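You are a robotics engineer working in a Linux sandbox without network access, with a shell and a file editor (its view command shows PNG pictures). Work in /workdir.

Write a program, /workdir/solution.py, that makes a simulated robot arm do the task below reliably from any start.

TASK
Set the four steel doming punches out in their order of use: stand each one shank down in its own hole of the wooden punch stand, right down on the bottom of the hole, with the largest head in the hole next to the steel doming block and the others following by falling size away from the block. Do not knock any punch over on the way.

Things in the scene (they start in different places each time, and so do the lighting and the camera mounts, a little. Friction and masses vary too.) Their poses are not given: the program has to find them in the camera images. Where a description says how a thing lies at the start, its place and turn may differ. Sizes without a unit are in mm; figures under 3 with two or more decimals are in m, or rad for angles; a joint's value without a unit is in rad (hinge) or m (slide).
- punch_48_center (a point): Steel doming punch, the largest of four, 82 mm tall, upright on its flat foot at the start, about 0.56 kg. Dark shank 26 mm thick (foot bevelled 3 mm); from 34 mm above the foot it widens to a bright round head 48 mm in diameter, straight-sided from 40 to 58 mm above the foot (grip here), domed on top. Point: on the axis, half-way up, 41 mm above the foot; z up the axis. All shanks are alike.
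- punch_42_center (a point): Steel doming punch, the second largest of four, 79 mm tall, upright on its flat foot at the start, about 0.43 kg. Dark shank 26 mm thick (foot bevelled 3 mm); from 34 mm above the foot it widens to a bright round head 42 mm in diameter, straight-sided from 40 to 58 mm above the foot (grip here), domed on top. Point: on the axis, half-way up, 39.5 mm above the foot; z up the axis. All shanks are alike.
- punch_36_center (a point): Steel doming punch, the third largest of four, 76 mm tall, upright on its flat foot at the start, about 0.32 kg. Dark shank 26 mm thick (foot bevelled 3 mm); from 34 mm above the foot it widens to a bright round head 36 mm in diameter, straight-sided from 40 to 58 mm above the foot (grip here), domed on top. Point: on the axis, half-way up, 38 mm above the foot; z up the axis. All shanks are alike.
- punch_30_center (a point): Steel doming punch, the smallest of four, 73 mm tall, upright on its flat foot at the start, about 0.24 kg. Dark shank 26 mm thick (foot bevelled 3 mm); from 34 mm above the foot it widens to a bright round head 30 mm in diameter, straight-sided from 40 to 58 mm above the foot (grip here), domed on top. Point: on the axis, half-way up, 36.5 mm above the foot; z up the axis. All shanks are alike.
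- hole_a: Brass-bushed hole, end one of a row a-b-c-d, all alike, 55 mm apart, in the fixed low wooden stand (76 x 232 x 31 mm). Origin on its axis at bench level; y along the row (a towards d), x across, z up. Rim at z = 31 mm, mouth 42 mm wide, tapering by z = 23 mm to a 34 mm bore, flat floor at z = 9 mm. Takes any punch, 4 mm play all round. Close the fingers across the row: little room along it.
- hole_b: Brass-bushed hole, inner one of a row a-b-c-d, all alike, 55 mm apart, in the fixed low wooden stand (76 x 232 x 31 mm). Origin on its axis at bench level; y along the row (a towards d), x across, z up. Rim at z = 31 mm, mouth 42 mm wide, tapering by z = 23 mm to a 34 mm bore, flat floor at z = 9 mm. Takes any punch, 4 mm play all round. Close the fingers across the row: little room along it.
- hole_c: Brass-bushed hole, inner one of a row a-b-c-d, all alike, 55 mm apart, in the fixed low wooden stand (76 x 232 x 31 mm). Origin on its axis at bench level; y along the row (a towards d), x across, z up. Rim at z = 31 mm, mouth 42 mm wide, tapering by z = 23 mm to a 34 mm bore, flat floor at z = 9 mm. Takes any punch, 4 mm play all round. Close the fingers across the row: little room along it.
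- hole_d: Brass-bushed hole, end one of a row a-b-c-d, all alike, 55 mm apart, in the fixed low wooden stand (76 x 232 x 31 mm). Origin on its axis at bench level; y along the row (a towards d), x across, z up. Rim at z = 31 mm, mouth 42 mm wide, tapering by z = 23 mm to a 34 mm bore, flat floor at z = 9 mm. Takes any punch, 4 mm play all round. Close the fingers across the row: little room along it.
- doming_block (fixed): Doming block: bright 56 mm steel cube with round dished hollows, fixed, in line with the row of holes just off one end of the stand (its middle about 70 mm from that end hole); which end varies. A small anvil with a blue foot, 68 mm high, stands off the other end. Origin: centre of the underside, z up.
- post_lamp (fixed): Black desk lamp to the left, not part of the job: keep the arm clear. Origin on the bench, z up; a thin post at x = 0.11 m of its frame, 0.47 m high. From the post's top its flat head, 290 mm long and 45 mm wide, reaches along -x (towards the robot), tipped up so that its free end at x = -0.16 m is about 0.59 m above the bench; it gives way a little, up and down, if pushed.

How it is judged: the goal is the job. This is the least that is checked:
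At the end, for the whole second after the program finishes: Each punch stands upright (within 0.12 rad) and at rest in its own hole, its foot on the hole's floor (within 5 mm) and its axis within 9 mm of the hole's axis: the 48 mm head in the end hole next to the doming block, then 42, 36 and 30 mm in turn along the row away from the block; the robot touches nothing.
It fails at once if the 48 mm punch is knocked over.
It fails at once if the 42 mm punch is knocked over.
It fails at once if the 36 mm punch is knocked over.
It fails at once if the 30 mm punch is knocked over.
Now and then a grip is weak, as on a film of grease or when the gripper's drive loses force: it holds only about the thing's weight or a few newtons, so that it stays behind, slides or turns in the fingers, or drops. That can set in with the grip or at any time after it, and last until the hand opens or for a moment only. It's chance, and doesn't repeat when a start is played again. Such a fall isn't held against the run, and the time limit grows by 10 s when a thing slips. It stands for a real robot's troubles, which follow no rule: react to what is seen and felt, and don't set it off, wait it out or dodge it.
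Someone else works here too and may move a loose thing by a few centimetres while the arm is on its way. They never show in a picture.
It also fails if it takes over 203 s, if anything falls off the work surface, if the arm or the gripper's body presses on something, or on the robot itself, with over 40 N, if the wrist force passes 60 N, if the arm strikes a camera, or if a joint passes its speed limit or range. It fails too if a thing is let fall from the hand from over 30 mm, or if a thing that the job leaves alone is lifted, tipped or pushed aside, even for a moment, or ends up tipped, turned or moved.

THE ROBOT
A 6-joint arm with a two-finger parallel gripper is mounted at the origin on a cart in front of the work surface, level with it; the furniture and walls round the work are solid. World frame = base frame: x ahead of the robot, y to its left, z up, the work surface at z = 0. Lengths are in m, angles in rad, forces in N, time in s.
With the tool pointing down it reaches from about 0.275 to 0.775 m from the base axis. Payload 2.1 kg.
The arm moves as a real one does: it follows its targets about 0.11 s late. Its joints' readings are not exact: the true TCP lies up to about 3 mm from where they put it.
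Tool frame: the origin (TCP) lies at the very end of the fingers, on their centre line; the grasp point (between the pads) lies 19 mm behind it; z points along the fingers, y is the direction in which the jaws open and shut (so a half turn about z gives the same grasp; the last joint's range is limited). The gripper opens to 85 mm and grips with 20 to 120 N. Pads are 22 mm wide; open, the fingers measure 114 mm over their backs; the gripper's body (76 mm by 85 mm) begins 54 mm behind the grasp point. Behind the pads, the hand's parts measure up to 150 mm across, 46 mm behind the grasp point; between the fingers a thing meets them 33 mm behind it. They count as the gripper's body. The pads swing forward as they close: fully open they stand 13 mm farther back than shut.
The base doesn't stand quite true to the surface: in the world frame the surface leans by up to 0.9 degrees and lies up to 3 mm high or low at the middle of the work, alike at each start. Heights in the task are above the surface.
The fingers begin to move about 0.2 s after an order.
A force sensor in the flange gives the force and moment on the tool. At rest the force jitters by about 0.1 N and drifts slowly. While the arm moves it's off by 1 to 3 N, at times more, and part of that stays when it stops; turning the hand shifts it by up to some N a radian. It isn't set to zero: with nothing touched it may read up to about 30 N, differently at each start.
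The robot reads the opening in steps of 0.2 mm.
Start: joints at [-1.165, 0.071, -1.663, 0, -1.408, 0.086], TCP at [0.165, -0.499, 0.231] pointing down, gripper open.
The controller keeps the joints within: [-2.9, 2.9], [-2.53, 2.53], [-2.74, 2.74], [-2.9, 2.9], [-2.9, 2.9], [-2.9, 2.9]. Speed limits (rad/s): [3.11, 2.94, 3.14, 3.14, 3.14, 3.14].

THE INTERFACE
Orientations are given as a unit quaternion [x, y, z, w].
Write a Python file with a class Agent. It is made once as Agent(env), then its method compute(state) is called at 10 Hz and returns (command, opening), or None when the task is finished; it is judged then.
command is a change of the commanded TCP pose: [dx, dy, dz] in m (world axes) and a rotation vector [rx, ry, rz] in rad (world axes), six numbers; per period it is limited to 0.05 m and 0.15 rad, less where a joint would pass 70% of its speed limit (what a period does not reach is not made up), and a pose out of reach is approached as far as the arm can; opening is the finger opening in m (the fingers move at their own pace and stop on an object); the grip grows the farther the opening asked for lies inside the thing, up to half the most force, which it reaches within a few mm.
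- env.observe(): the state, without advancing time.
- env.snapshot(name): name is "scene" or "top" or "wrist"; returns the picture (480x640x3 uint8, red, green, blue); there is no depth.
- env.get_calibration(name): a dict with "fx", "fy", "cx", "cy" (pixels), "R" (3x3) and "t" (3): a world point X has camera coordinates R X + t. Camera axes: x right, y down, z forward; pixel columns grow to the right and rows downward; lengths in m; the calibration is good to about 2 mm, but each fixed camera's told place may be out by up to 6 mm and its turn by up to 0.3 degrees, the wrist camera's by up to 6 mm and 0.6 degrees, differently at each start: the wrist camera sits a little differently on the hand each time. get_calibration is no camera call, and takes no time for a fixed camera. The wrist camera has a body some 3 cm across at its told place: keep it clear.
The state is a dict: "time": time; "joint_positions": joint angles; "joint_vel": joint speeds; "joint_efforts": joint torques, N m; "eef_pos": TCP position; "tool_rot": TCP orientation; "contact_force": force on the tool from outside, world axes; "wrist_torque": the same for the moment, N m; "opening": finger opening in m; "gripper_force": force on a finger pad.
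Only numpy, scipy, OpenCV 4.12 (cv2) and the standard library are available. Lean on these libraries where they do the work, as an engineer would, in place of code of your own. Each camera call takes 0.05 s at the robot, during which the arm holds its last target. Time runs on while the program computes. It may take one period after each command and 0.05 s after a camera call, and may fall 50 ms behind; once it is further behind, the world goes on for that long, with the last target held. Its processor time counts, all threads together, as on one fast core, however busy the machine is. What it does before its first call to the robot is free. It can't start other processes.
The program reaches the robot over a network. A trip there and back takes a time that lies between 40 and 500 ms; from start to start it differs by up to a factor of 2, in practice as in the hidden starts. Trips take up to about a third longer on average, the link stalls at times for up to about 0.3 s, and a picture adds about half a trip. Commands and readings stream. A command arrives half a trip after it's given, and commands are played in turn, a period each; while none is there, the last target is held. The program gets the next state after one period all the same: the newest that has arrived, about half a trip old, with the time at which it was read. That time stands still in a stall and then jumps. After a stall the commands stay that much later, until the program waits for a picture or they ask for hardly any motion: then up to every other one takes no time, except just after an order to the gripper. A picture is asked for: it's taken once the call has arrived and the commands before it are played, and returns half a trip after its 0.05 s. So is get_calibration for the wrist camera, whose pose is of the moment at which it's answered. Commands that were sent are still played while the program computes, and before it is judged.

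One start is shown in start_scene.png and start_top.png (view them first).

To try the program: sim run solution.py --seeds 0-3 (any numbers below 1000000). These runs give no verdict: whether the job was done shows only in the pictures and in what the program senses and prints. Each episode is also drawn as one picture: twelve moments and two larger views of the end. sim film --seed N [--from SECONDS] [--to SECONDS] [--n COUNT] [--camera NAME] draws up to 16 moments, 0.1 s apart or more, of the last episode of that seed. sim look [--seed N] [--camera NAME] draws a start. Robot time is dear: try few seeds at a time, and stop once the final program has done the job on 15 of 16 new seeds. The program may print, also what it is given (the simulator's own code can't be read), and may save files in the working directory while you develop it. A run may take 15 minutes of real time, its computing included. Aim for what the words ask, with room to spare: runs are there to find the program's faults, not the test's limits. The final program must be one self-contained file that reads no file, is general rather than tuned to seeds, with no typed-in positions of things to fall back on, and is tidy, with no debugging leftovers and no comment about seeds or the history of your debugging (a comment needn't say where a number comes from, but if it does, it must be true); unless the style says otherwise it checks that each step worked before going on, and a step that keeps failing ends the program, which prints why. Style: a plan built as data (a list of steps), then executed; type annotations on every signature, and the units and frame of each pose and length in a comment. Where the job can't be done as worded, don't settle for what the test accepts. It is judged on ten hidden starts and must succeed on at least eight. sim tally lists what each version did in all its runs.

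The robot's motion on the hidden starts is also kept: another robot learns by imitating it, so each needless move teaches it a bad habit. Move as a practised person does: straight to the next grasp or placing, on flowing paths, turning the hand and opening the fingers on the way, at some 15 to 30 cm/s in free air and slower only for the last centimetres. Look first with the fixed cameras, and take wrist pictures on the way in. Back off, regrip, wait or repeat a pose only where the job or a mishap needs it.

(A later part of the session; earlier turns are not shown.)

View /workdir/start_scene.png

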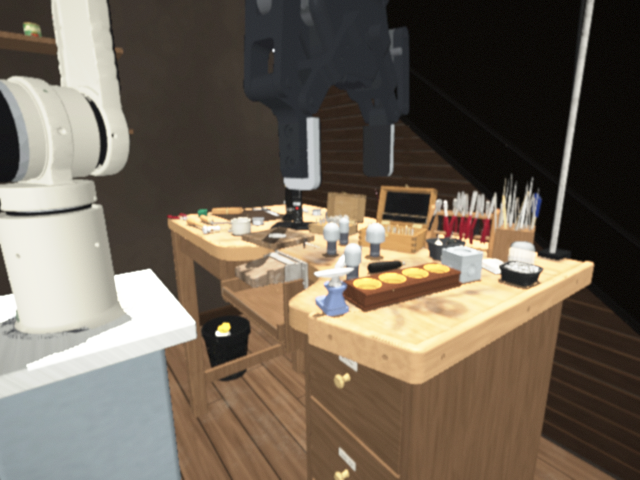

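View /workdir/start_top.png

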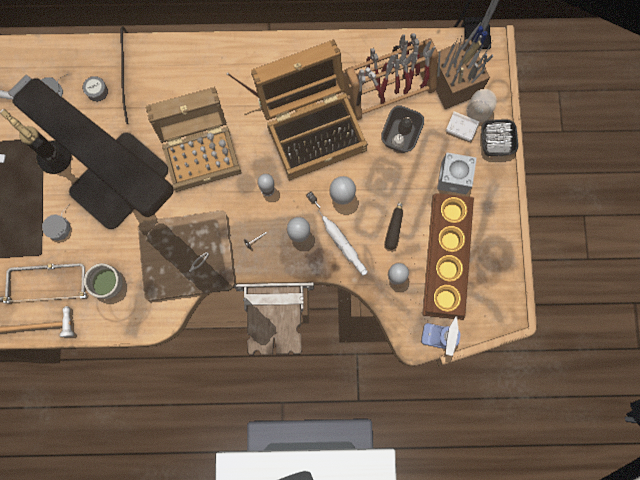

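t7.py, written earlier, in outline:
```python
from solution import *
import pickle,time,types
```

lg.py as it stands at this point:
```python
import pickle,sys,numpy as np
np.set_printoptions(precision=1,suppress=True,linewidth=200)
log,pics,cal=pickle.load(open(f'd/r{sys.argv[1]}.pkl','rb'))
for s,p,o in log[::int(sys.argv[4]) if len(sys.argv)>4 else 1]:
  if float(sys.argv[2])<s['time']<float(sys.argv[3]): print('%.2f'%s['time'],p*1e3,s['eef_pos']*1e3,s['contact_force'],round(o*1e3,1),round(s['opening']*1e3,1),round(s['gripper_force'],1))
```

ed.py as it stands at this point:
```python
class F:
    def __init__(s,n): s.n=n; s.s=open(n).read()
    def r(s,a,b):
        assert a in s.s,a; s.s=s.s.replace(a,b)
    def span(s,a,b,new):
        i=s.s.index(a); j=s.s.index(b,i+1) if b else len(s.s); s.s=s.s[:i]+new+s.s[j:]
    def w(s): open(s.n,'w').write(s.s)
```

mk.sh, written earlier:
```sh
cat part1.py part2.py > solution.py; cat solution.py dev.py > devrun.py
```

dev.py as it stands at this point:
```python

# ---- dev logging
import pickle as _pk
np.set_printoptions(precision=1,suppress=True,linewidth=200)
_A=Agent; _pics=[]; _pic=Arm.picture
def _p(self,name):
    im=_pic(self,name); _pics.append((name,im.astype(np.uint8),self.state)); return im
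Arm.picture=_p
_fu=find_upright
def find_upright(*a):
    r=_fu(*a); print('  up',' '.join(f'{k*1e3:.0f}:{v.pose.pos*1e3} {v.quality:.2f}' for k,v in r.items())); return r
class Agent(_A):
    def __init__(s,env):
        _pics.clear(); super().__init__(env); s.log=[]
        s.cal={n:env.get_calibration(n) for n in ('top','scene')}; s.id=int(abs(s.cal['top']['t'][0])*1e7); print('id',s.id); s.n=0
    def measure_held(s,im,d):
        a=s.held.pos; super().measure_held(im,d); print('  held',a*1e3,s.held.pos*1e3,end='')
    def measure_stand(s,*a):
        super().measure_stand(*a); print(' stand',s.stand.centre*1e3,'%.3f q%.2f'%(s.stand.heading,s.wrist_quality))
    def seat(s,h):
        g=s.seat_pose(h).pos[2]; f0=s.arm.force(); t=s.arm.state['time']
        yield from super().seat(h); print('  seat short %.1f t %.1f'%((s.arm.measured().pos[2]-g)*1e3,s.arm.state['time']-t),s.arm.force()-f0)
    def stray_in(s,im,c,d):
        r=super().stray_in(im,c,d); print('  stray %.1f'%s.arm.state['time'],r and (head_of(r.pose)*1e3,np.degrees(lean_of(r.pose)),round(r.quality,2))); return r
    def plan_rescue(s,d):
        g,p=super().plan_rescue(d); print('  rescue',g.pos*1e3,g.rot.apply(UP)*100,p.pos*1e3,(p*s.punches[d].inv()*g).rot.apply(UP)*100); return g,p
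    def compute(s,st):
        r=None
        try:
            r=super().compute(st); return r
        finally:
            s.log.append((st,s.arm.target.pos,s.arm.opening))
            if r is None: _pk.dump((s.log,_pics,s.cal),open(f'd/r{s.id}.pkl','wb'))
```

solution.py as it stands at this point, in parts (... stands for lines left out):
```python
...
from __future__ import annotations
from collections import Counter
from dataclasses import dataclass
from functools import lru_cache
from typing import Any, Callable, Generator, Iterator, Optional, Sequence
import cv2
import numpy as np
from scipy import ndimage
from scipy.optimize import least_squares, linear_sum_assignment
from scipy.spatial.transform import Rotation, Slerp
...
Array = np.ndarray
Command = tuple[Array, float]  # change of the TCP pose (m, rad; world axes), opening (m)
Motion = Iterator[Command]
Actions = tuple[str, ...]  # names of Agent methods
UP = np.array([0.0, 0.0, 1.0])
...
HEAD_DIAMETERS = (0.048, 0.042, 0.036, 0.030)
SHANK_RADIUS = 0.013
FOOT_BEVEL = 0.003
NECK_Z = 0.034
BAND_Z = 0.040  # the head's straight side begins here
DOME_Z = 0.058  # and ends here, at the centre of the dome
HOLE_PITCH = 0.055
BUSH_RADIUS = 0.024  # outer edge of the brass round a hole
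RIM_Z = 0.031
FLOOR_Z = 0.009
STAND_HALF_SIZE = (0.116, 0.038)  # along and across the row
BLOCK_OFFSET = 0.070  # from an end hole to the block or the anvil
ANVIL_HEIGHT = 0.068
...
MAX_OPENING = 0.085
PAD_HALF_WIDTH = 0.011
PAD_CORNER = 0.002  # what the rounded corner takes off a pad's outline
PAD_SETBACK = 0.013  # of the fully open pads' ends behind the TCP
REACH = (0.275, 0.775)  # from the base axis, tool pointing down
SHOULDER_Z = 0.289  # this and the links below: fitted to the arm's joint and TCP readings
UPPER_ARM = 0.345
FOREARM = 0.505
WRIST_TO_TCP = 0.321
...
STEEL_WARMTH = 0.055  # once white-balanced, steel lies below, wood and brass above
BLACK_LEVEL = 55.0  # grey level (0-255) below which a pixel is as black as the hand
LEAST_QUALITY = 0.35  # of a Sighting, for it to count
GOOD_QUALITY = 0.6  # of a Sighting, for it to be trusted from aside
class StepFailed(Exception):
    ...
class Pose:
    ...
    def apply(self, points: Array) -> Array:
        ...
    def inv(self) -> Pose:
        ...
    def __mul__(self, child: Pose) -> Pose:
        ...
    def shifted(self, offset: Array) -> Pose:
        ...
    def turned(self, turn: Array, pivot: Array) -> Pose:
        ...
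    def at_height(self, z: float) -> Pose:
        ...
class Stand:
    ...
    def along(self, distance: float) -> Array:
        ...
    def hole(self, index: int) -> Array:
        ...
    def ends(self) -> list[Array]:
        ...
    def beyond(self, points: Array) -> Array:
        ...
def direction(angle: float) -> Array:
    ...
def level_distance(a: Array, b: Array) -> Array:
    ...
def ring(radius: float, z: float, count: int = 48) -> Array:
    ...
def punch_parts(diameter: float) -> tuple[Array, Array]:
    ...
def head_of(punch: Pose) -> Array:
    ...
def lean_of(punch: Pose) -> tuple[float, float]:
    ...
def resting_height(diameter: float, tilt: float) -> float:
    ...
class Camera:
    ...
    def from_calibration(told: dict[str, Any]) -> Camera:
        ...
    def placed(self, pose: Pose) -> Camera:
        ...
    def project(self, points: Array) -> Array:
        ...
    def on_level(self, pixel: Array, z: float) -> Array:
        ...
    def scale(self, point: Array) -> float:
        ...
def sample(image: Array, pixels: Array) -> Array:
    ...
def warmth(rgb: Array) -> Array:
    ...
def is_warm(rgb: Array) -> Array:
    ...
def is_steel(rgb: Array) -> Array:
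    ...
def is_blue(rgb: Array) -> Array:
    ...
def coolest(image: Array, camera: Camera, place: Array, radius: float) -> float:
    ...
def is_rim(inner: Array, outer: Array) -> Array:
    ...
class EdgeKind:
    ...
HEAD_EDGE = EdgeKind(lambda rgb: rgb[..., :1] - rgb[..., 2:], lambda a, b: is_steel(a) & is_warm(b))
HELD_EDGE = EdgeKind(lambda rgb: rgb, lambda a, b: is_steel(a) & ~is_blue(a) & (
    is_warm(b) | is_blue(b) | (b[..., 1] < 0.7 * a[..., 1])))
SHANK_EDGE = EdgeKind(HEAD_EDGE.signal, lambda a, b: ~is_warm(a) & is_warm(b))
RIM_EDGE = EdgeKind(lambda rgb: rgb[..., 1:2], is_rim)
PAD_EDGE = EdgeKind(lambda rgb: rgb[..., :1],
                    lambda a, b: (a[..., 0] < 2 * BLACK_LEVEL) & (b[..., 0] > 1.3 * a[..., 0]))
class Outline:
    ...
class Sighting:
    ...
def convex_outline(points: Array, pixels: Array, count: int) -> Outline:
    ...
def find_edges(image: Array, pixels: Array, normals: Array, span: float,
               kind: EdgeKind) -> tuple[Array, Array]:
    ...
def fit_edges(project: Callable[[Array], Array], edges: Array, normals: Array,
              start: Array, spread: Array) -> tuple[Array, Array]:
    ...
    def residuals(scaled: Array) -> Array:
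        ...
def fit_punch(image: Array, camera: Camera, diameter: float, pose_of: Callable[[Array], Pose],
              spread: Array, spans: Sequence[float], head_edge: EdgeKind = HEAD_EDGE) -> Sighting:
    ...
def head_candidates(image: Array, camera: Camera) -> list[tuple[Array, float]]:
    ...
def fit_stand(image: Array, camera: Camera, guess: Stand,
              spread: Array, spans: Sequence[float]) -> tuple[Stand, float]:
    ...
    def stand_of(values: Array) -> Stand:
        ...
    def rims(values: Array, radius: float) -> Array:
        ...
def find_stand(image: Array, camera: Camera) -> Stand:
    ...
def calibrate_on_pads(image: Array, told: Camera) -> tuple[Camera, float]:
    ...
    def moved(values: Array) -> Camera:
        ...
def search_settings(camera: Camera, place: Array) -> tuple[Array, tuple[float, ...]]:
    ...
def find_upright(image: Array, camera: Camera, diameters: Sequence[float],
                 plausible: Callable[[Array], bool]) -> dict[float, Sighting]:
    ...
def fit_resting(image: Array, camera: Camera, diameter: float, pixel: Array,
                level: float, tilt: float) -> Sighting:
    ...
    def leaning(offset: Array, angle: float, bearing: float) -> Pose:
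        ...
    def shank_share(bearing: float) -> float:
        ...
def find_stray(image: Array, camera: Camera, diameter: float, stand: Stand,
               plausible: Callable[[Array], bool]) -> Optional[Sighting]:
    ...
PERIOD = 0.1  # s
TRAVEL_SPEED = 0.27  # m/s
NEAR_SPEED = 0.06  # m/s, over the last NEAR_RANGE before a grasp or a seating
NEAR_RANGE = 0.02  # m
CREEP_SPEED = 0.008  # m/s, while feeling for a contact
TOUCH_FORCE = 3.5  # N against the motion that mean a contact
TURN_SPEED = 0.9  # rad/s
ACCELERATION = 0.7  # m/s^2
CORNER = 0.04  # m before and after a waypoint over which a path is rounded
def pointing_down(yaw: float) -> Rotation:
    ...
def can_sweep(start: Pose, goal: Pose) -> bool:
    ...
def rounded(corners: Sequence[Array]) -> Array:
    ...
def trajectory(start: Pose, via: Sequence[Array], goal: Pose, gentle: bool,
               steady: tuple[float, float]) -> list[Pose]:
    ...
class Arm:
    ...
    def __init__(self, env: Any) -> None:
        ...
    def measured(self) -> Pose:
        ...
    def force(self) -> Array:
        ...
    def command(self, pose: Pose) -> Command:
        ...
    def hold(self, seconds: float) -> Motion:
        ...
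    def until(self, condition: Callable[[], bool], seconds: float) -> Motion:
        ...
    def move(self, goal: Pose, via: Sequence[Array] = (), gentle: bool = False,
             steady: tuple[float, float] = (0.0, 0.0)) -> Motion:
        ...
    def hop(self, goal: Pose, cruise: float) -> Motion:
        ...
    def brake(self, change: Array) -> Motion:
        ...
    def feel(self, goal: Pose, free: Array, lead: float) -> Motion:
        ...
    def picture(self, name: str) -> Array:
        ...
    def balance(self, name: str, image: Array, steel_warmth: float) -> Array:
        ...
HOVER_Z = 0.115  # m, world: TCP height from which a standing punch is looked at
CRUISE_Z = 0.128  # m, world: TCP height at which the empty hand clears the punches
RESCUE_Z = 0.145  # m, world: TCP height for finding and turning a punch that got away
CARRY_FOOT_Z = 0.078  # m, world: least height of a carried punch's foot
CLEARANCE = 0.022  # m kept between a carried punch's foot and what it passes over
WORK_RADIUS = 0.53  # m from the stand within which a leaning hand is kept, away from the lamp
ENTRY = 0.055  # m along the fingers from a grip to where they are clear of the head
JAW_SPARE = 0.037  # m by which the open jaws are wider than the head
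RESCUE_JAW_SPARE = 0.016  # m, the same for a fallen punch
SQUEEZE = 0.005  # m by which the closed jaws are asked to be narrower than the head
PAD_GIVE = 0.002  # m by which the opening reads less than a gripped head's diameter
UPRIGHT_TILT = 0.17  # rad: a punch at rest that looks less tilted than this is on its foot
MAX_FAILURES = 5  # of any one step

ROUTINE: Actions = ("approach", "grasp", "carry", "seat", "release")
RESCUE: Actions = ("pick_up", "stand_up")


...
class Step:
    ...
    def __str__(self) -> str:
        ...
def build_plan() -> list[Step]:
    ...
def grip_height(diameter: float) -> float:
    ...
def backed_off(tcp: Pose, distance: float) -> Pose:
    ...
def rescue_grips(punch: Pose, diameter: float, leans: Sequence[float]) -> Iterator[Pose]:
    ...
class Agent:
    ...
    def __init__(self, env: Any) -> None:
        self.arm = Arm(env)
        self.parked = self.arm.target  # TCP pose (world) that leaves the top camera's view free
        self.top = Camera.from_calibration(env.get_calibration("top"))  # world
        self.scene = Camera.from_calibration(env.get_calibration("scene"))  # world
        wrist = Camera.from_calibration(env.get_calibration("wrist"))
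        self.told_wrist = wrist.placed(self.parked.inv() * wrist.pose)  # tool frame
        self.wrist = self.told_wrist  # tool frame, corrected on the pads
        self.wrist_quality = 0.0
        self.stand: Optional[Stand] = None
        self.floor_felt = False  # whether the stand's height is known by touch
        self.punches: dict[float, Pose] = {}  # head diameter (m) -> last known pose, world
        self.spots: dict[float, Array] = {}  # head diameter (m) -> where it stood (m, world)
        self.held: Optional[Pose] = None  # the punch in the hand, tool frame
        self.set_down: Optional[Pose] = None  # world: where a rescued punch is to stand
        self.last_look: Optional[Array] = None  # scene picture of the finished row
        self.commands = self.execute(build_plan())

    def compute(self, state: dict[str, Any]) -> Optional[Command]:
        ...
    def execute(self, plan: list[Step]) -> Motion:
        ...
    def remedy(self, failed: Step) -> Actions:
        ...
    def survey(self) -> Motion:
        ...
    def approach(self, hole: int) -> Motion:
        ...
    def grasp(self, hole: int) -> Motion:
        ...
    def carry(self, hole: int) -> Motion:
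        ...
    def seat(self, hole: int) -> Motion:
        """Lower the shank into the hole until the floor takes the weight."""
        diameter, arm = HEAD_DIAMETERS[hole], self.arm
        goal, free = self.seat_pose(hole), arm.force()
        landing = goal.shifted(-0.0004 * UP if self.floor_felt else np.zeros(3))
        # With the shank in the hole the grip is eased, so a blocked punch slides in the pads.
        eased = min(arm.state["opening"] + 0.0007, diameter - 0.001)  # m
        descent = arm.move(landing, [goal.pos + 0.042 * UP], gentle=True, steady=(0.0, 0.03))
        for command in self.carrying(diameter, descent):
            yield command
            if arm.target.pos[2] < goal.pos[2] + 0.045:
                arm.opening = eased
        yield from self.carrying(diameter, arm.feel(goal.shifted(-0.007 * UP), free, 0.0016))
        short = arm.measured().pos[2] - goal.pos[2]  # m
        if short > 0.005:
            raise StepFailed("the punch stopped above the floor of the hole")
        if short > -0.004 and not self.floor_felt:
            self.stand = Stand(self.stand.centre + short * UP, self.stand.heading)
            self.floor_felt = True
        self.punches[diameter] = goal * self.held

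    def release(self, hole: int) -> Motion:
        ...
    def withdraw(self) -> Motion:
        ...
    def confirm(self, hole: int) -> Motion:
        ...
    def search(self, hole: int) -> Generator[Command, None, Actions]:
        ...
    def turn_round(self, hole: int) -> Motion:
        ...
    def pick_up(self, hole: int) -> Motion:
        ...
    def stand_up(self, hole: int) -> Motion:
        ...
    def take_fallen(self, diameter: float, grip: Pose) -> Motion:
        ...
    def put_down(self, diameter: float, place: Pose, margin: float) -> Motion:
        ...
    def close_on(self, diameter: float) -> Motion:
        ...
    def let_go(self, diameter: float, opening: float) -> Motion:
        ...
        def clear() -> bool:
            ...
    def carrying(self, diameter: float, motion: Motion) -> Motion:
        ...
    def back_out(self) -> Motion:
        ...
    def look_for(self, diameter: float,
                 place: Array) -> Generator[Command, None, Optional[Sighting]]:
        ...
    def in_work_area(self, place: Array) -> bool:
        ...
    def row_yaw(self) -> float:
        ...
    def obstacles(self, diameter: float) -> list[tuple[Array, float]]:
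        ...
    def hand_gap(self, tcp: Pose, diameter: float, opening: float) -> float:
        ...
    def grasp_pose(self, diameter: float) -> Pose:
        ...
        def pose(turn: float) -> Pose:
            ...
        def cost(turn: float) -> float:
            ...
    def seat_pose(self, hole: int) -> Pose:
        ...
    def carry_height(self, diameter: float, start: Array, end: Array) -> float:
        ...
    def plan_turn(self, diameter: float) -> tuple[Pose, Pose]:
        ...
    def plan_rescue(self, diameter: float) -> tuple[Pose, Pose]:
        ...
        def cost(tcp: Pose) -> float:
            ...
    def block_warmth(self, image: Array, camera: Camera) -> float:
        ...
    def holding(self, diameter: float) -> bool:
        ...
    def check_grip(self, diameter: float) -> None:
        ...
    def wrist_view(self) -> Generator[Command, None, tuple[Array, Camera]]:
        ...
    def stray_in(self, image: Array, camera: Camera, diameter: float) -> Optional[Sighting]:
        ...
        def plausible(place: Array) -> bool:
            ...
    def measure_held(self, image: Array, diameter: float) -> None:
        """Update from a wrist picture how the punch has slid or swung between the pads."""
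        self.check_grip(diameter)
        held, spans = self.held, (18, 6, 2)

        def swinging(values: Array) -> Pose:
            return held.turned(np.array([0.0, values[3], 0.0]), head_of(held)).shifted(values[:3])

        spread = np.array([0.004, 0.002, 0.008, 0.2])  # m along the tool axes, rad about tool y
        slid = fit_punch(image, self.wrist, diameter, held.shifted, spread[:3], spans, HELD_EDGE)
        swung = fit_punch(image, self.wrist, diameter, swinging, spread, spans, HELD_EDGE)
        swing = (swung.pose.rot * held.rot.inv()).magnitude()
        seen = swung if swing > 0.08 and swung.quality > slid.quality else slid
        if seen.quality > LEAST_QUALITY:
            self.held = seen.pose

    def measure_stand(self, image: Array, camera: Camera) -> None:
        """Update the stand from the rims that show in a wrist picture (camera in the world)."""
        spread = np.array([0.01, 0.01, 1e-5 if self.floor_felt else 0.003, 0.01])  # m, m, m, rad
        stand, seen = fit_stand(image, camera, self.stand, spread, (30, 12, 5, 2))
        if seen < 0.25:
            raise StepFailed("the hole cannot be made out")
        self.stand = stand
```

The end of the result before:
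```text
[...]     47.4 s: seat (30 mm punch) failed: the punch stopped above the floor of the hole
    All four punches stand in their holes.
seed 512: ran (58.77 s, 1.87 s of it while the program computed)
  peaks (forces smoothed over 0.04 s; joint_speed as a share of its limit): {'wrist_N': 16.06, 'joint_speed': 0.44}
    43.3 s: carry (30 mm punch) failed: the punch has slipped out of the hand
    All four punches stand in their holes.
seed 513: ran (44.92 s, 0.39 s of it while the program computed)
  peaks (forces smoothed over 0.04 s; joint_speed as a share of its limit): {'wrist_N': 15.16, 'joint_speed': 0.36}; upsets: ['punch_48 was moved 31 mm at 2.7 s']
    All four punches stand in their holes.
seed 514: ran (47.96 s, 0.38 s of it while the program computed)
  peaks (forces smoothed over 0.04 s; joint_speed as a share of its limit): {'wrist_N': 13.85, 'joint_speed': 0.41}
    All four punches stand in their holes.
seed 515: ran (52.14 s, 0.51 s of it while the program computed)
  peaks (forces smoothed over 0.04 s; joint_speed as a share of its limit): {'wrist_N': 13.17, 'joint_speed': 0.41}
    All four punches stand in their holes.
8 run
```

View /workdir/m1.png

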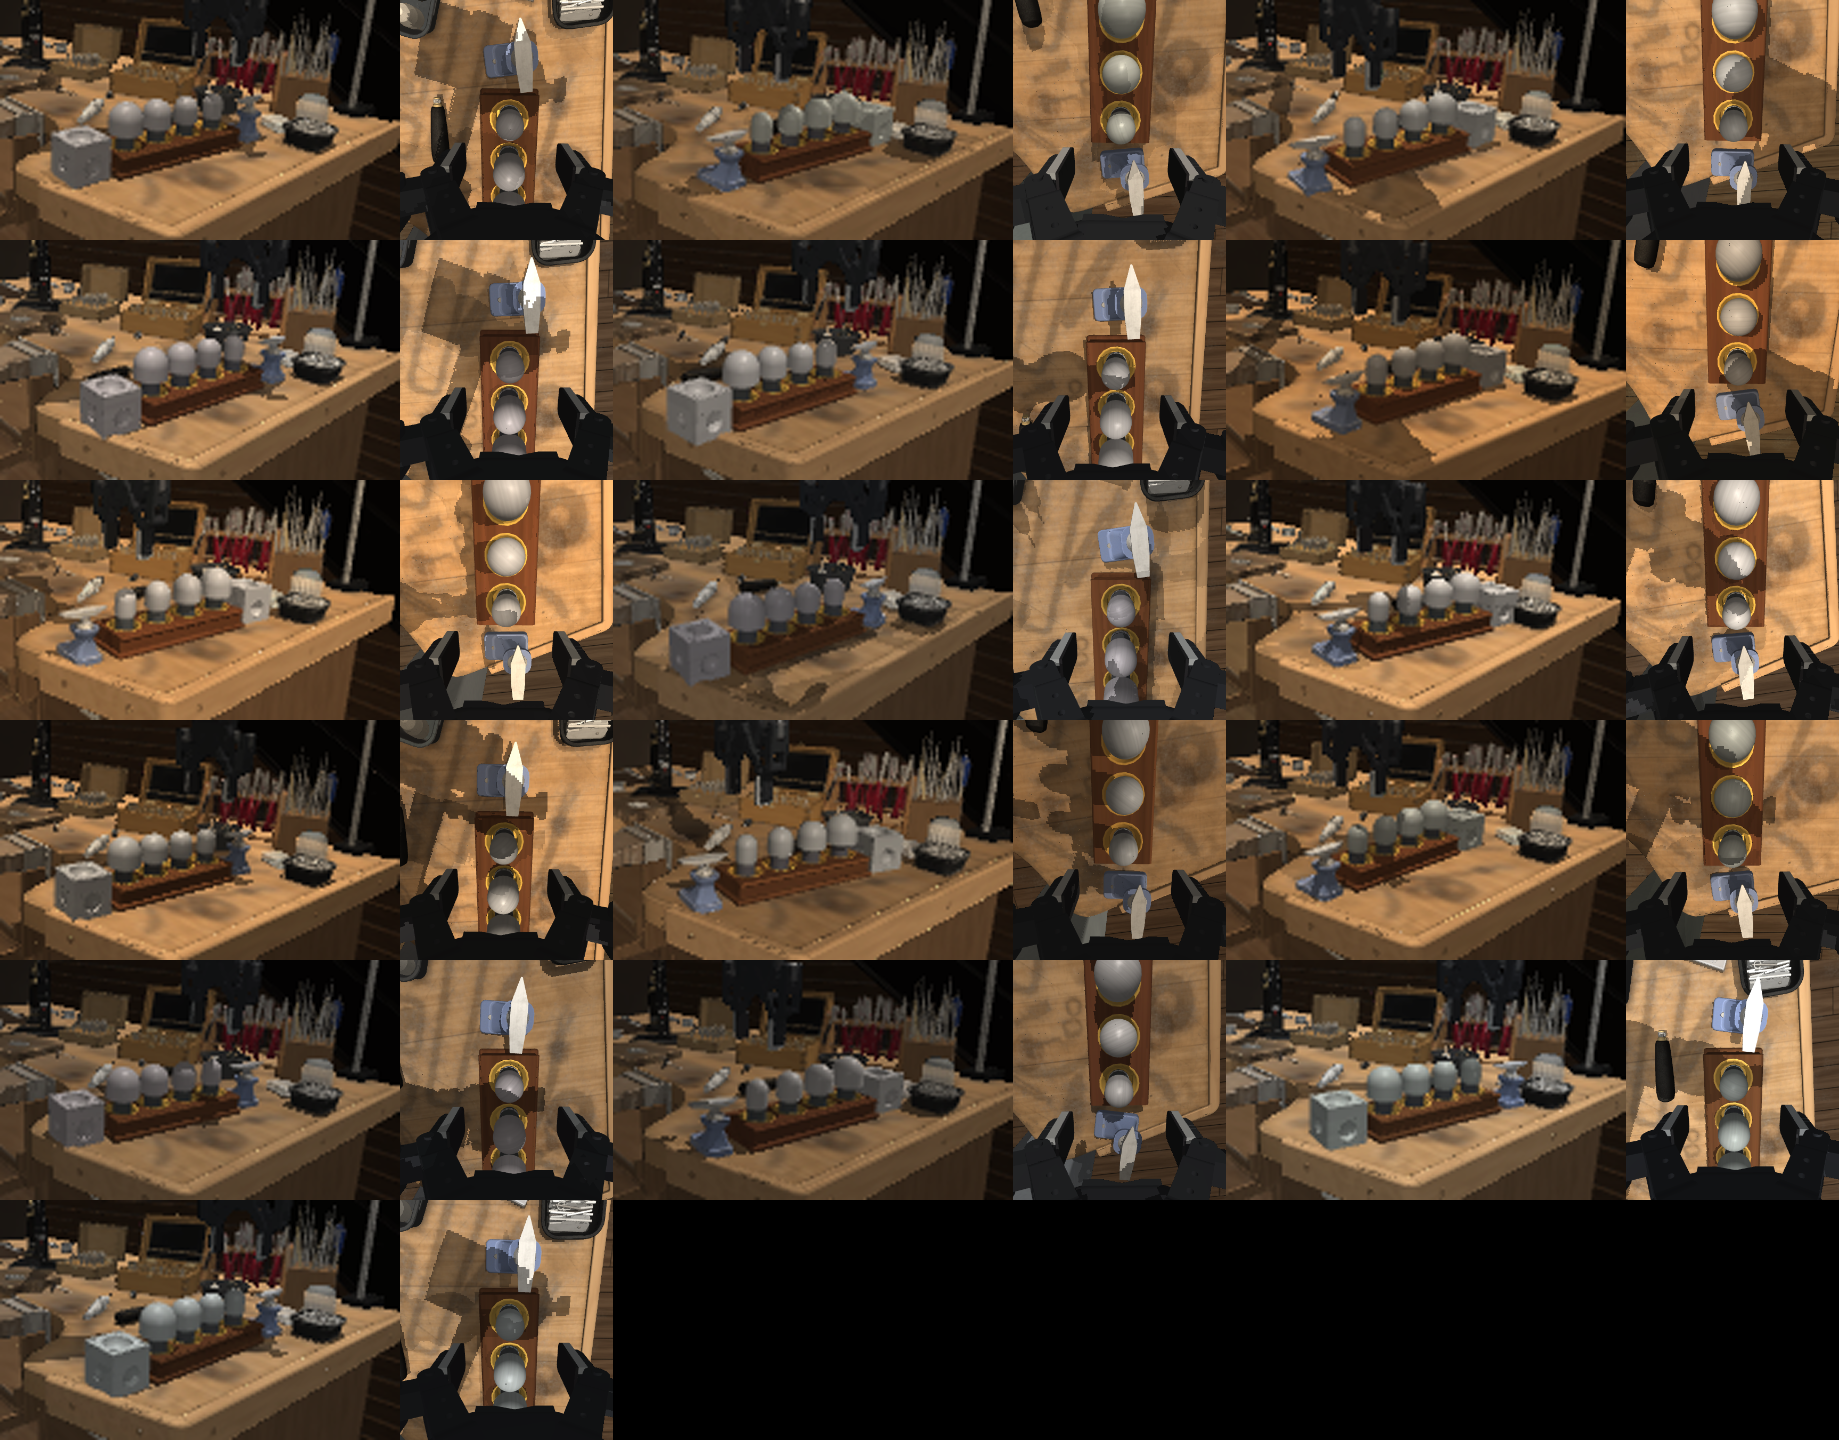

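```bash
cd /workdir; cp $(sim film --seed 511 --from 42.6 --to 48.1 --n 12 --camera wrist | grep -o '/work.*png') m1.png
```

View /workdir/m1.png

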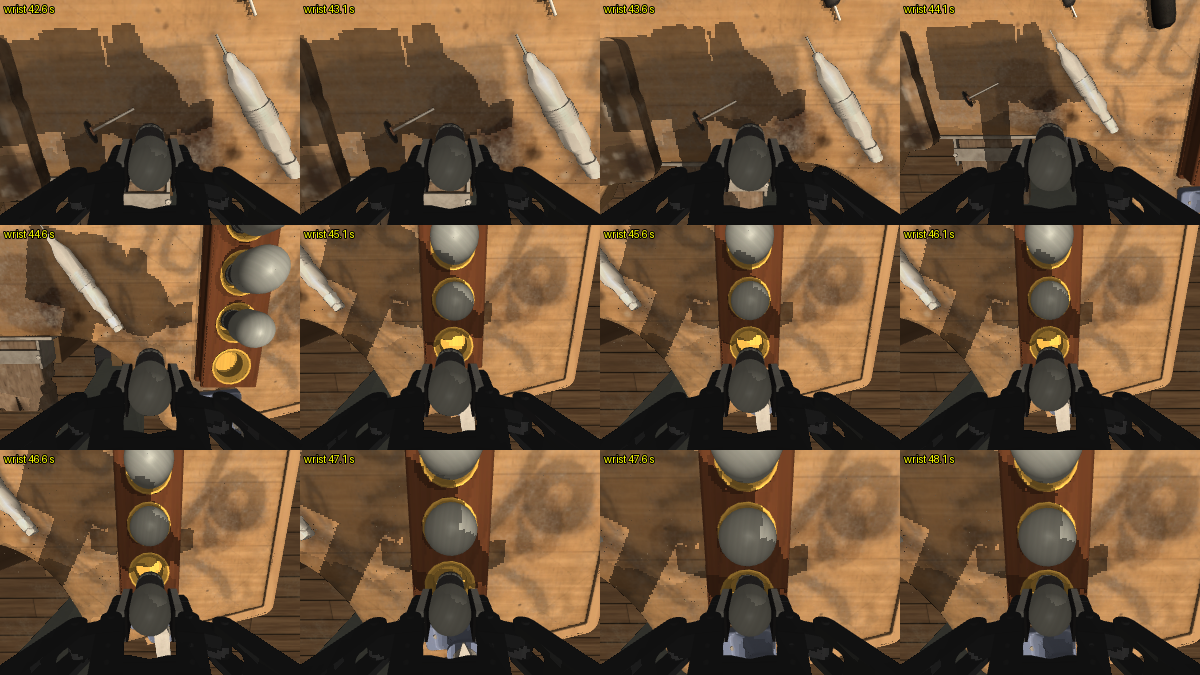

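```bash
cd /workdir; sed -i 's/if r is None: _pk/if r is None or len(_pics)==9 and not s.n: s.n=1; _pk/' dev.py; sh mk.sh; sim run devrun.py --seeds 511
```

```text
seed 511: ran (51.68 s, 0.54 s of it while the program computed)
  peaks (forces smoothed over 0.04 s; joint_speed as a share of its limit): {'wrist_N': 17.46, 'joint_speed': 0.3}
  printed:
    id 393743
      up 42:[569.2  41.6  -0. ] 0.99 36:[ 546.2 -143.5    0. ] 0.95 30:[500.6  16.3   0. ] 0.91 48:[ 421.2 -144.4    0. ] 0.96
      up 36:[ 543.1 -137.5    0.9] 0.91 48:[ 417.1 -139.2    3.6] 0.91
      held [-0.3  0.  37.5] [-0.2 -0.1 38.1] stand [ 500.9 -256.5    4.5] 3.144 q0.95
      seat short -2.0 t 3.4 [ 1.3 -0.2  6.1]
      up 42:[565.8  45.5   0. ] 0.95 30:[496.1  19.4   0.3] 0.72
      held [-0.5 -0.  34.7] [ 0.3 -0.1 33.5] stand [ 500.1 -255.9    2.5] 3.143 q0.95
      seat short 0.4 t 1.8 [-0.7  1.1  8.4]
      up 36:[ 541.7 -139.1    0.2] 0.92 30:[495.7  22.    0.6] 0.69
      held [-0.4 -0.  32.6] [ 0.6 -0.1 30.6] stand [ 500.3 -255.4    2.5] 3.142 q0.95
      seat short 0.6 t 1.9 [-1.2  1.3 17.1]
      up 30:[497.3  20.3   0.2] 0.88
      held [-0.3 -0.  32.5] [ 0.1 -0.1 30.9] stand [ 500.2 -254.9    2.5] 3.143 q0.95
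      seat short 1.0 t 1.8 [-1.2  3.1 29. ]
    All four punches stand in their holes.
seed 511 drawn, picture: /workdir/pics/film_61_511.png
1 run
```

```bash
cd /workdir; cat > t11.py <<'E'
from t7 import *
import glob,solution,viz,sys; viz.hook(solution)
rng=np.random.default_rng(0);E=[];V=[]
for f in sorted(glob.glob('d/r*.pkl')):
    a,pics=agent(f[3:-4]);im=pics[1][1].astype(np.float32);a.arm.state=pics[1][2]
    a.wrist,_=calibrate_on_pads(im,a.told_wrist);cam=a.wrist.placed(a.arm.measured()*a.wrist.pose)
    a.arm.balance('wrist',im,coolest(im,cam,head_of(a.punches[.048]),.06))
    for n,im,s in pics:
        a.arm.state=s
        for d in HEAD_DIAMETERS:
            if n=='wrist' and a.holding(d) and a.arm.measured().rot.apply(UP)[2]<-.99 and s['eef_pos'][1]<-.23:
                im=im.astype(np.float32)*a.arm.gains['wrist'];z=[]
                for dz in (0,0,0,0,0,0,-5,-10,-16):
                    a.held=Pose(np.array([rng.normal()*5e-4,0,grip_height(d)+.0005+dz*1e-3]),pointing_down(0)); a.measure_held(im+rng.normal(size=im.shape).astype(np.float32)*1.5,d); z.append((a.held.pos[2]-grip_height(d))*1e3-.5)
                u=a.wrist.project(np.array([0,0,grip_height(d)-DOME_Z])).astype(int);lv=np.percentile(im[u[1]-30:u[1]+35,u[0]-25:u[0]+25].mean(2),5);V.append(lv)
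                if np.ptp(z)>1.2 or abs(z[0])>2.5 or (d==.03 and '393743' in f): print(f,d,np.array(z),round(lv))
                E.append((d,z[0],np.ptp(z)))
                if d==.03 and '393743' in f: cv2.imwrite('m1.png',viz.draw(im.clip(0,255),4)[1000:1850,900:1700])
E=np.array(E);print(len(E),[(round(E[E[:,0]==d,1].mean(),1),round(E[E[:,0]==d,1].std(),1)) for d in HEAD_DIAMETERS],np.sort(V)[:8])
E
python t11.py
```

View /workdir/m1.png

```text
d/r104606.pkl 0.048 [-0.5 -0.5 -0.5 -0.5 -0.5 -0.5 -5.  -0.5 -0.5] 124
d/r141200.pkl 0.03 [ -1.3  -1.3  -1.3  -1.3  -1.2  -1.3  -1.3  -1.3 -16. ] 122
d/r164463.pkl 0.036 [ -1.3  -1.3  -1.3  -1.3  -1.3  -1.3  -1.3  -1.3 -16. ] 109
d/r204228.pkl 0.048 [-0.2 -0.2 -0.2 -0.2 -0.2 -0.2 -5.  -0.2 -0.2] 123
d/r204228.pkl 0.042 [  4.8   4.9   4.9   4.8   4.8   4.8   4.8 -10.  -16. ] 124
d/r204228.pkl 0.036 [  3.5   3.5   3.6   3.5   3.5   3.5   3.5 -10.  -16. ] 119
d/r204228.pkl 0.03 [ -1.2  -1.3  -1.3  -1.3  -1.2  -1.2  -1.2  -1.2 -16. ] 107
d/r247054.pkl 0.042 [2.6 2.6 2.6 2.6 2.6 2.5 2.6 2.5 2.5] 113
d/r247054.pkl 0.03 [ -1.2  -1.1  -1.1  -1.1  -1.2  -1.2  -1.2  -1.2 -16. ] 104
d/r250341.pkl 0.042 [-1.5 -1.5 -1.5 -1.5 -1.5 -1.5 -5.3 -5.3 -1.5] 120
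d/r250341.pkl 0.03 [ -2.3  -2.3  -2.3  -2.3  -2.3  -2.3  -2.2 -10.   -2.3] 106
d/r283264.pkl 0.042 [ -1.3  -1.4  -1.4  -1.3  -1.3  -1.4  -1.4 -10.   -1.3] 100
d/r283264.pkl 0.03 [ -0.4  -0.4  -0.4  -0.4  -0.4  -0.4  -0.4  -0.5 -16. ] 94
d/r391181.pkl 0.03 [ -0.4  -0.4  -0.4  -0.3  -0.3  -0.4  -0.3  -0.4 -16. ] 128
d/r393743.pkl 0.03 [-1.5 -1.6 -1.6 -1.6 -1.6 -1.6 -1.6 -1.6 -1.6] 97
d/r47615.pkl 0.048 [-0.7 -0.8 -1.  -0.8 -0.9 -0.7 -0.9 -0.7  1.1] 97
d/r47615.pkl 0.042 [ -0.   -0.1  -0.1  -0.4  -0.1   0.1  -4.8  -4.2 -16. ] 95
d/r47615.pkl 0.036 [-1.5 -1.5 -1.5 -1.6 -1.6 -1.7 -1.5 -1.6  6.2] 92
d/r47615.pkl 0.03 [ -0.5  -0.6  -0.6  -0.5  -0.5  -0.7  -0.6  -0.6 -13.2] 85
d/r478293.pkl 0.03 [ -0.7  -0.8  -0.7  -0.7  -0.7  -0.7  -0.7  -0.7 -16. ] 89
d/r527552.pkl 0.03 [ -2.   -2.   -2.   -2.   -2.   -2.   -2.   -2.1 -16. ] 97
d/r599639.pkl 0.03 [-3.3 -3.4 -3.3 -3.3 -3.3 -3.3 -3.3 -3.3 -4.4] 103
59 [(np.float64(-0.1), np.float64(0.7)), (np.float64(0.1), np.float64(1.6)), (np.float64(-0.7), np.float64(1.5)), (np.float64(-1.4), np.float64(0.9))] [80.3 85.  87.3 88.6 88.6 91.7 93.9 94.7]
```

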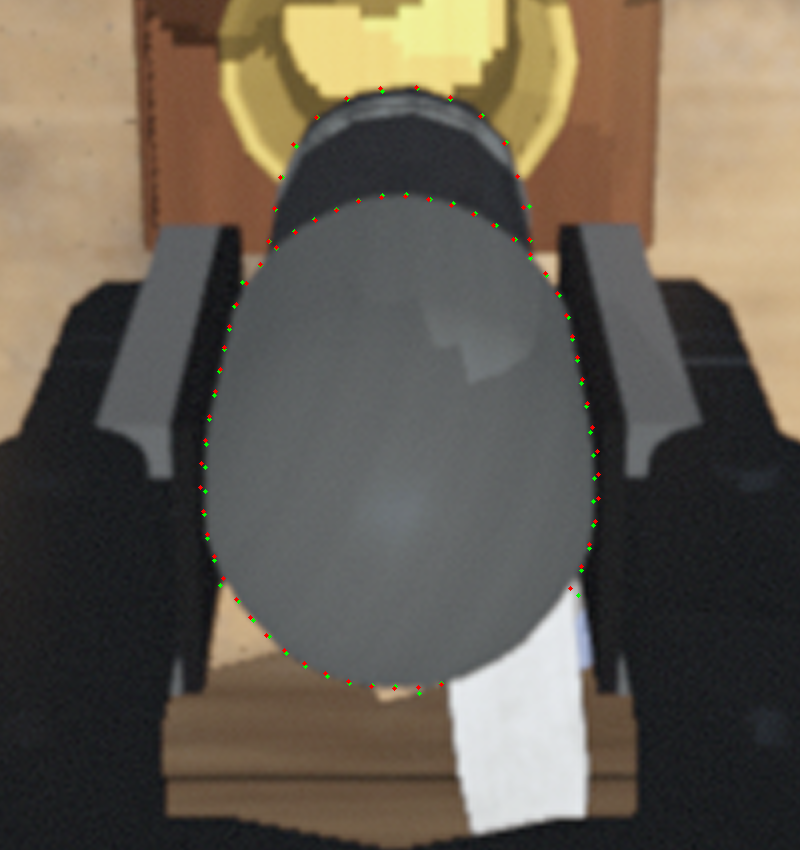

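```bash
cd /workdir; ls -t pics | head -3; python - <<'E'
import pickle,glob,numpy as np,os,cv2
from collections import defaultdict
D=defaultdict(set)
for f in glob.glob('d/r*.pkl'):
    log=pickle.load(open(f,'rb'))[0]
    for i in range(9,len(log)):
        o=log[i-9][2];s=log[i][0]
        if all(l[2]==o for l in log[i-9:i-2]) and s['gripper_force']>.5 and abs(s['gripper_force']-log[i-1][0]['gripper_force'])<.5: D[round(o*1e3,1)].add(round(s['gripper_force']))
for k in sorted(D): print(k,sorted(D[k]))
b=cv2.imread(sorted(glob.glob('pics/*'),key=os.path.getmtime)[-2])
cv2.imwrite('m1.png',cv2.resize(np.hstack([b[225*r+110:225*r+220,300*c+110:300*c+190] for r,c in((1,3),(2,0),(2,1),(2,2),(2,3))]),None,fx=4,fy=4,interpolation=cv2.INTER_CUBIC))
E
```

View /workdir/m1.png

```text
film_61_511.png
part_4_511.png
film_60_515.png
25.0 [58, 59]
28.3 [50, 51, 52, 53]
28.9 [25, 26, 27, 28, 29]
29.0 [24, 26, 27]
29.7 [8]
31.0 [6, 8, 13, 59, 60, 61, 62, 63, 64]
33.9 [38, 39, 40]
34.3 [47, 48, 49, 50, 51, 52]
34.8 [26, 27, 28, 29, 30]
35.0 [21, 24, 25, 60]
37.0 [14, 18, 23, 59, 60, 61, 65]
39.9 [31, 32, 35, 36, 37]
40.3 [31, 32, 33, 34, 39, 40, 41]
40.7 [20, 21, 22, 26, 27, 28, 29, 61]
41.7 [3]
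43.0 [59, 60, 61, 62, 67]
45.9 [27, 28, 29, 32, 33, 34]
46.3 [26, 27, 28, 29, 30, 31, 36, 38, 39]
46.4 [25, 26, 27, 28, 29, 30, 33, 34, 35, 36, 62]
47.7 [4]
67.0 [25, 27]
73.0 [28]
79.0 [28]
```

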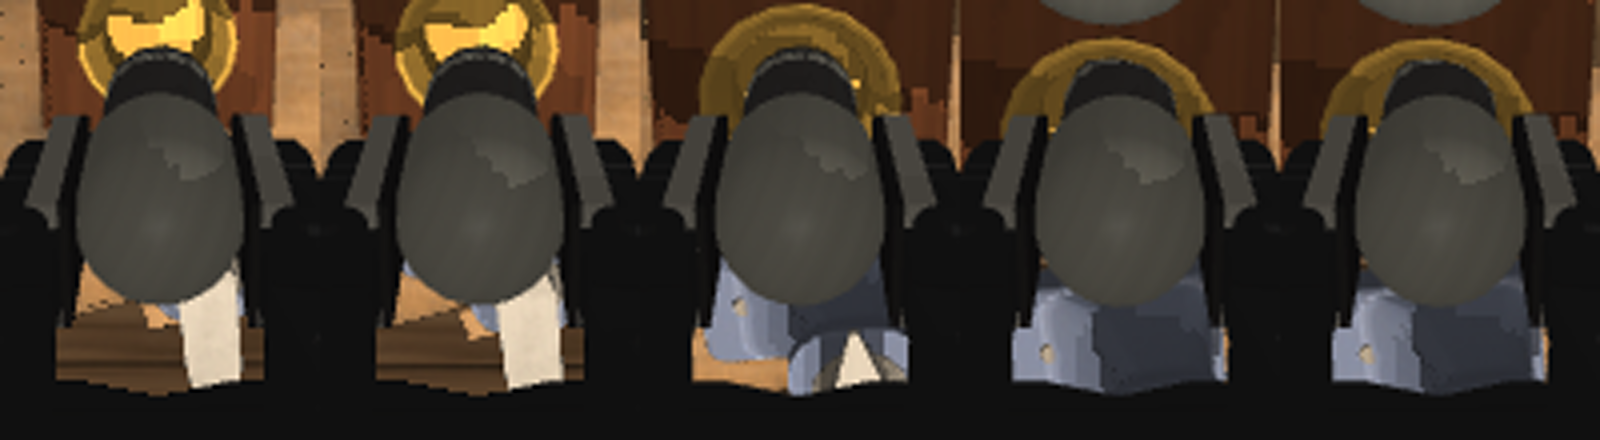

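```bash
cd /workdir; cp m1.png m2.png; f=$(sim film --seed 511 --from 42.6 --to 48.1 --n 12 --camera wrist | grep -o '/work.*png'); python - $f <<'E'
import cv2,sys,numpy as np
R=[]
for b in (cv2.imread('pics/part_4_511.png'),cv2.imread(sys.argv[1])):
    R.append(cv2.resize(np.hstack([b[225*r+110:225*r+220,300*c+110:300*c+190] for r,c in((0,1),(1,3),(2,1),(2,2),(2,3))]),None,fx=4,fy=4,interpolation=cv2.INTER_CUBIC))
cv2.imwrite('m1.png',np.vstack(R))
E
python lg.py 393743 46.4 49
```

View /workdir/m1.png

```text
46.42 [ 417.5 -255.1   43.5] [ 418.9 -255.9  108.7] [-6.1  3.8 -1.7] 28.9 28.2 59.2
46.52 [ 417.5 -255.1   42. ] [ 418.8 -255.9  101.6] [-5.8  4.7 -1. ] 28.9 28.2 59.2
46.62 [ 417.5 -255.1   42. ] [ 418.2 -255.5   89.2] [-6.8  4.1 -1.9] 28.9 28.2 59.2
46.73 [ 417.5 -255.1   42. ] [ 416.5 -254.7   77.6] [-6.5  4.1 -3.6] 28.9 28.2 59.2
46.84 [ 417.5 -255.1   42. ] [ 417.9 -255.4   72.4] [-5.7  4.5 -0. ] 28.9 28.2 59.2
46.94 [ 417.5 -255.1   42. ] [ 417.9 -255.4   64.5] [-6.1  4.8 -1.7] 28.9 29.0 28.1
47.01 [ 417.5 -255.1   42. ] [ 417.4 -255.2   59.4] [-5.6  4.4 -1.2] 28.9 29.0 25.5
47.11 [ 417.5 -255.1   42. ] [ 417.5 -255.2   53.4] [-6.3  4.5 -1.8] 28.9 29.0 25.5
47.21 [ 417.5 -255.1   42. ] [ 417.6 -255.3   48.3] [-6.1  4.1 -2.1] 28.9 29.0 25.5
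47.36 [ 417.5 -255.1   42.9] [ 417.6 -255.3   43.4] [-7.3  7.7 27.1] 67.0 29.0 27.9
47.46 [ 417.5 -255.1   42.9] [ 418.1 -255.5   43.5] [-8.2  5.5 16.1] 67.0 29.0 26.7
47.57 [ 417.5 -255.1   42.9] [ 418.2 -255.6   43.5] [-8.4  5.4 16.1] 67.0 29.0 26.7
47.67 [ 417.5 -255.1   42.9] [ 418.3 -255.6   43.5] [-8.4  5.2 16.1] 67.0 29.0 26.7
47.77 [ 417.5 -255.1   42.9] [ 418.3 -255.6   43.5] [-8.3  5.6 16.1] 67.0 29.0 26.7
47.87 [ 417.5 -255.1   42.9] [ 418.3 -255.6   43.5] [-8.3  5.4 16.2] 67.0 29.0 26.7
47.97 [ 417.5 -255.1   42.9] [ 418.3 -255.6   43.5] [-8.   5.6 16.3] 67.0 29.0 26.7
48.00 [ 417.5 -255.1   42.9] [ 418.3 -255.6   43.5] [-8.4  5.6 15.9] 67.0 29.0 26.7
48.10 [ 417.5 -255.1   42.9] [ 418.3 -255.6   43.5] [-7.9  4.5 11.9] 67.0 29.0 26.3
48.20 [ 417.5 -255.1   44.6] [ 418.1 -255.5   43.3] [-6.2  3.9  1.3] 67.0 38.6 0.0
48.33 [ 417.5 -255.1   51.6] [ 418.  -255.4   43.2] [-6.3  3.9  0.6] 67.0 58.3 0.0
48.43 [ 417.5 -255.1   65.5] [ 417.8 -255.4   43.2] [-6.1  4.   0.6] 67.0 67.0 0.0
48.54 [ 417.5 -255.1   85.5] [ 417.7 -255.3   43.2] [-6.3  4.   0.8] 67.0 67.0 0.0
48.64 [ 417.5 -255.1  105.4] [ 417.7 -255.3   43.2] [-6.3  3.9  0.5] 67.0 67.0 0.0
48.74 [ 417.5 -255.1  119.3] [ 417.6 -255.3   43.1] [-6.6  4.3  0.6] 67.0 67.0 0.0
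48.77 [ 417.5 -255.1  126.3] [ 417.6 -255.3   43.1] [-6.6  4.1  0.7] 67.0 67.0 0.0
48.88 [ 417.5 -255.1  128. ] [ 417.6 -255.3   43.1] [-6.5  4.4  0.7] 67.0 67.0 0.0
48.98 [ 417.5 -255.1  128. ] [ 417.  -255.    43.4] [-5.8  4.1  0. ] 67.0 67.0 0.0
```

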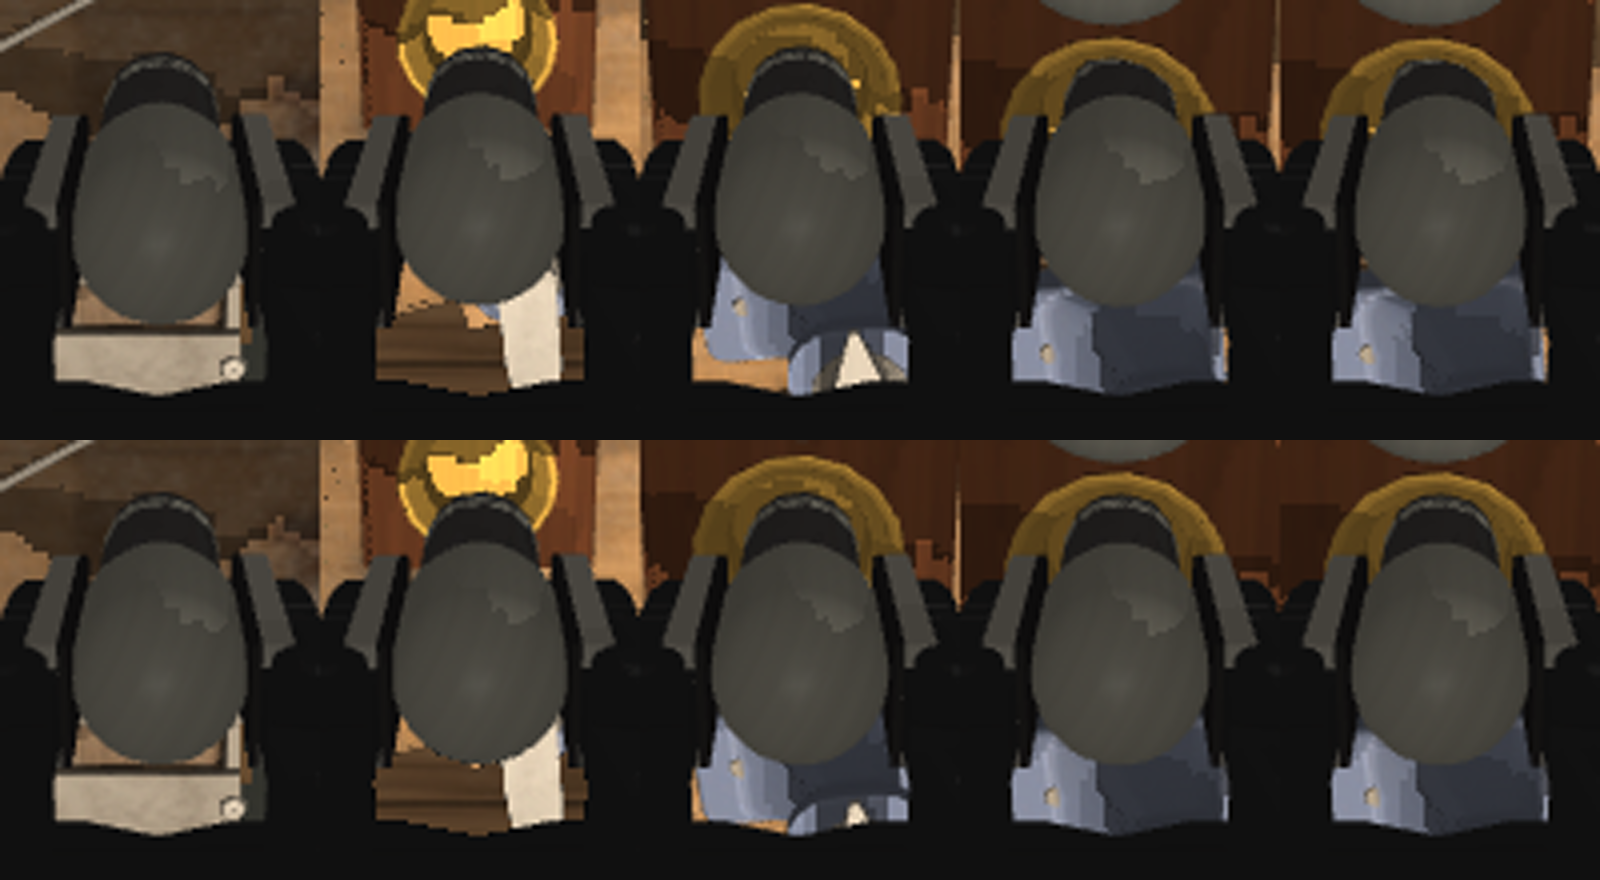

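```bash
cd /workdir; python - <<'E'
from ed import F
f=F('part2.py')
f.span("        held, spans = self.held","    def measure_stand",'''        spread = np.array([0.004, 0.002, 0.008, 0.2])  # m along the tool axes, rad about tool y
        down = self.arm.measured().rot.inv().apply(-UP)  # tool axes
        slid = max((fit_punch(image, self.wrist, diameter, self.held.shifted(slide * down).shifted,
                              spread[:3], (8, 2), HELD_EDGE)
                    for slide in np.linspace(0.0, MAX_SLIDE, 6)), key=lambda fit: fit.quality)

        def swinging(values: Array) -> Pose:
            turn = np.array([0.0, values[3], 0.0])
            return slid.pose.turned(turn, head_of(slid.pose)).shifted(values[:3])

        swung = fit_punch(image, self.wrist, diameter, swinging, spread, (18, 6, 2), HELD_EDGE)
        swing = (swung.pose.rot * slid.pose.rot.inv()).magnitude()
        seen = swung if swing > 0.08 and swung.quality > slid.quality else slid
        self.held_seen = seen.quality > 0.5
        if self.held_seen:
            self.held = seen.pose

''')
f.r("UPRIGHT_TILT = ","MAX_SLIDE = 0.02  # m: about how far a head can slide down the pads and still be held\nUPRIGHT_TILT = ")
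f.r("        self.set_down: Opt","        self.held_seen = False  # whether the last wrist picture bore that out\n        self.set_down: Opt")
f.r("        # With the shank","        if not self.held_seen:\n            landing = goal.shifted(MAX_SLIDE * UP)\n        # With the shank")
f.r('+ 0.0007, diameter - 0.001)','+ 0.001, diameter - 0.0007)')
f.r('''        if short > 0.005:
''','''        if short > (0.005 if self.held_seen else MAX_SLIDE):
''')
f.r("if short > -0.004 and not","if short > -0.004 and self.held_seen and not")
f.w()
E
sh mk.sh; awk 'length>100{print FNR": "$0}' solution.py; sed -i 's/(0,0,0,0,0,0,-5,-10,-16)/(0,-2,-4,-6,-8,-10,-13,-16,-20)/; s/,d); z.append/,d); assert a.held_seen or not print("unseen",f,d,dz); z.append/' t11.py; time python t11.py
```

```text
unseen d/r204228.pkl 0.042 -20
d/r204228.pkl 0.042 [  4.9   4.9   4.8   4.8   4.8   4.9   4.8   4.9 -20. ] 124
d/r204228.pkl 0.036 [4.3 3.8 3.7 3.5 3.6 3.5 3.5 3.5 3.5] 119
d/r247054.pkl 0.042 [2.7 2.9 2.7 3.  3.8 3.3 3.9 3.7 2.8] 113
d/r283264.pkl 0.03 [-0.3 -0.2  0.2 -0.3 -0.3  0.7 -0.5 -0.3 -0.3] 94
d/r393743.pkl 0.03 [-1.4 -1.3 -1.6 -1.2 -1.2 -1.2 -1.2 -1.2 -1.2] 97
d/r527552.pkl 0.03 [-1.4 -0.8 -1.4 -1.8 -1.6 -1.8 -1.5 -1.7 -2. ] 97
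d/r599639.pkl 0.03 [-3.2 -3.3 -3.2 -3.1 -3.1 -3.2 -2.9 -3.4 -3.4] 103
59 [(np.float64(0.1), np.float64(0.7)), (np.float64(0.3), np.float64(1.6)), (np.float64(-0.5), np.float64(1.7)), (np.float64(-1.1), np.float64(0.9))] [80.3 85.  87.3 88.6 88.6 91.7 93.9 94.7]

real	0m36.541s
user	0m36.897s
sys	0m0.172s
```

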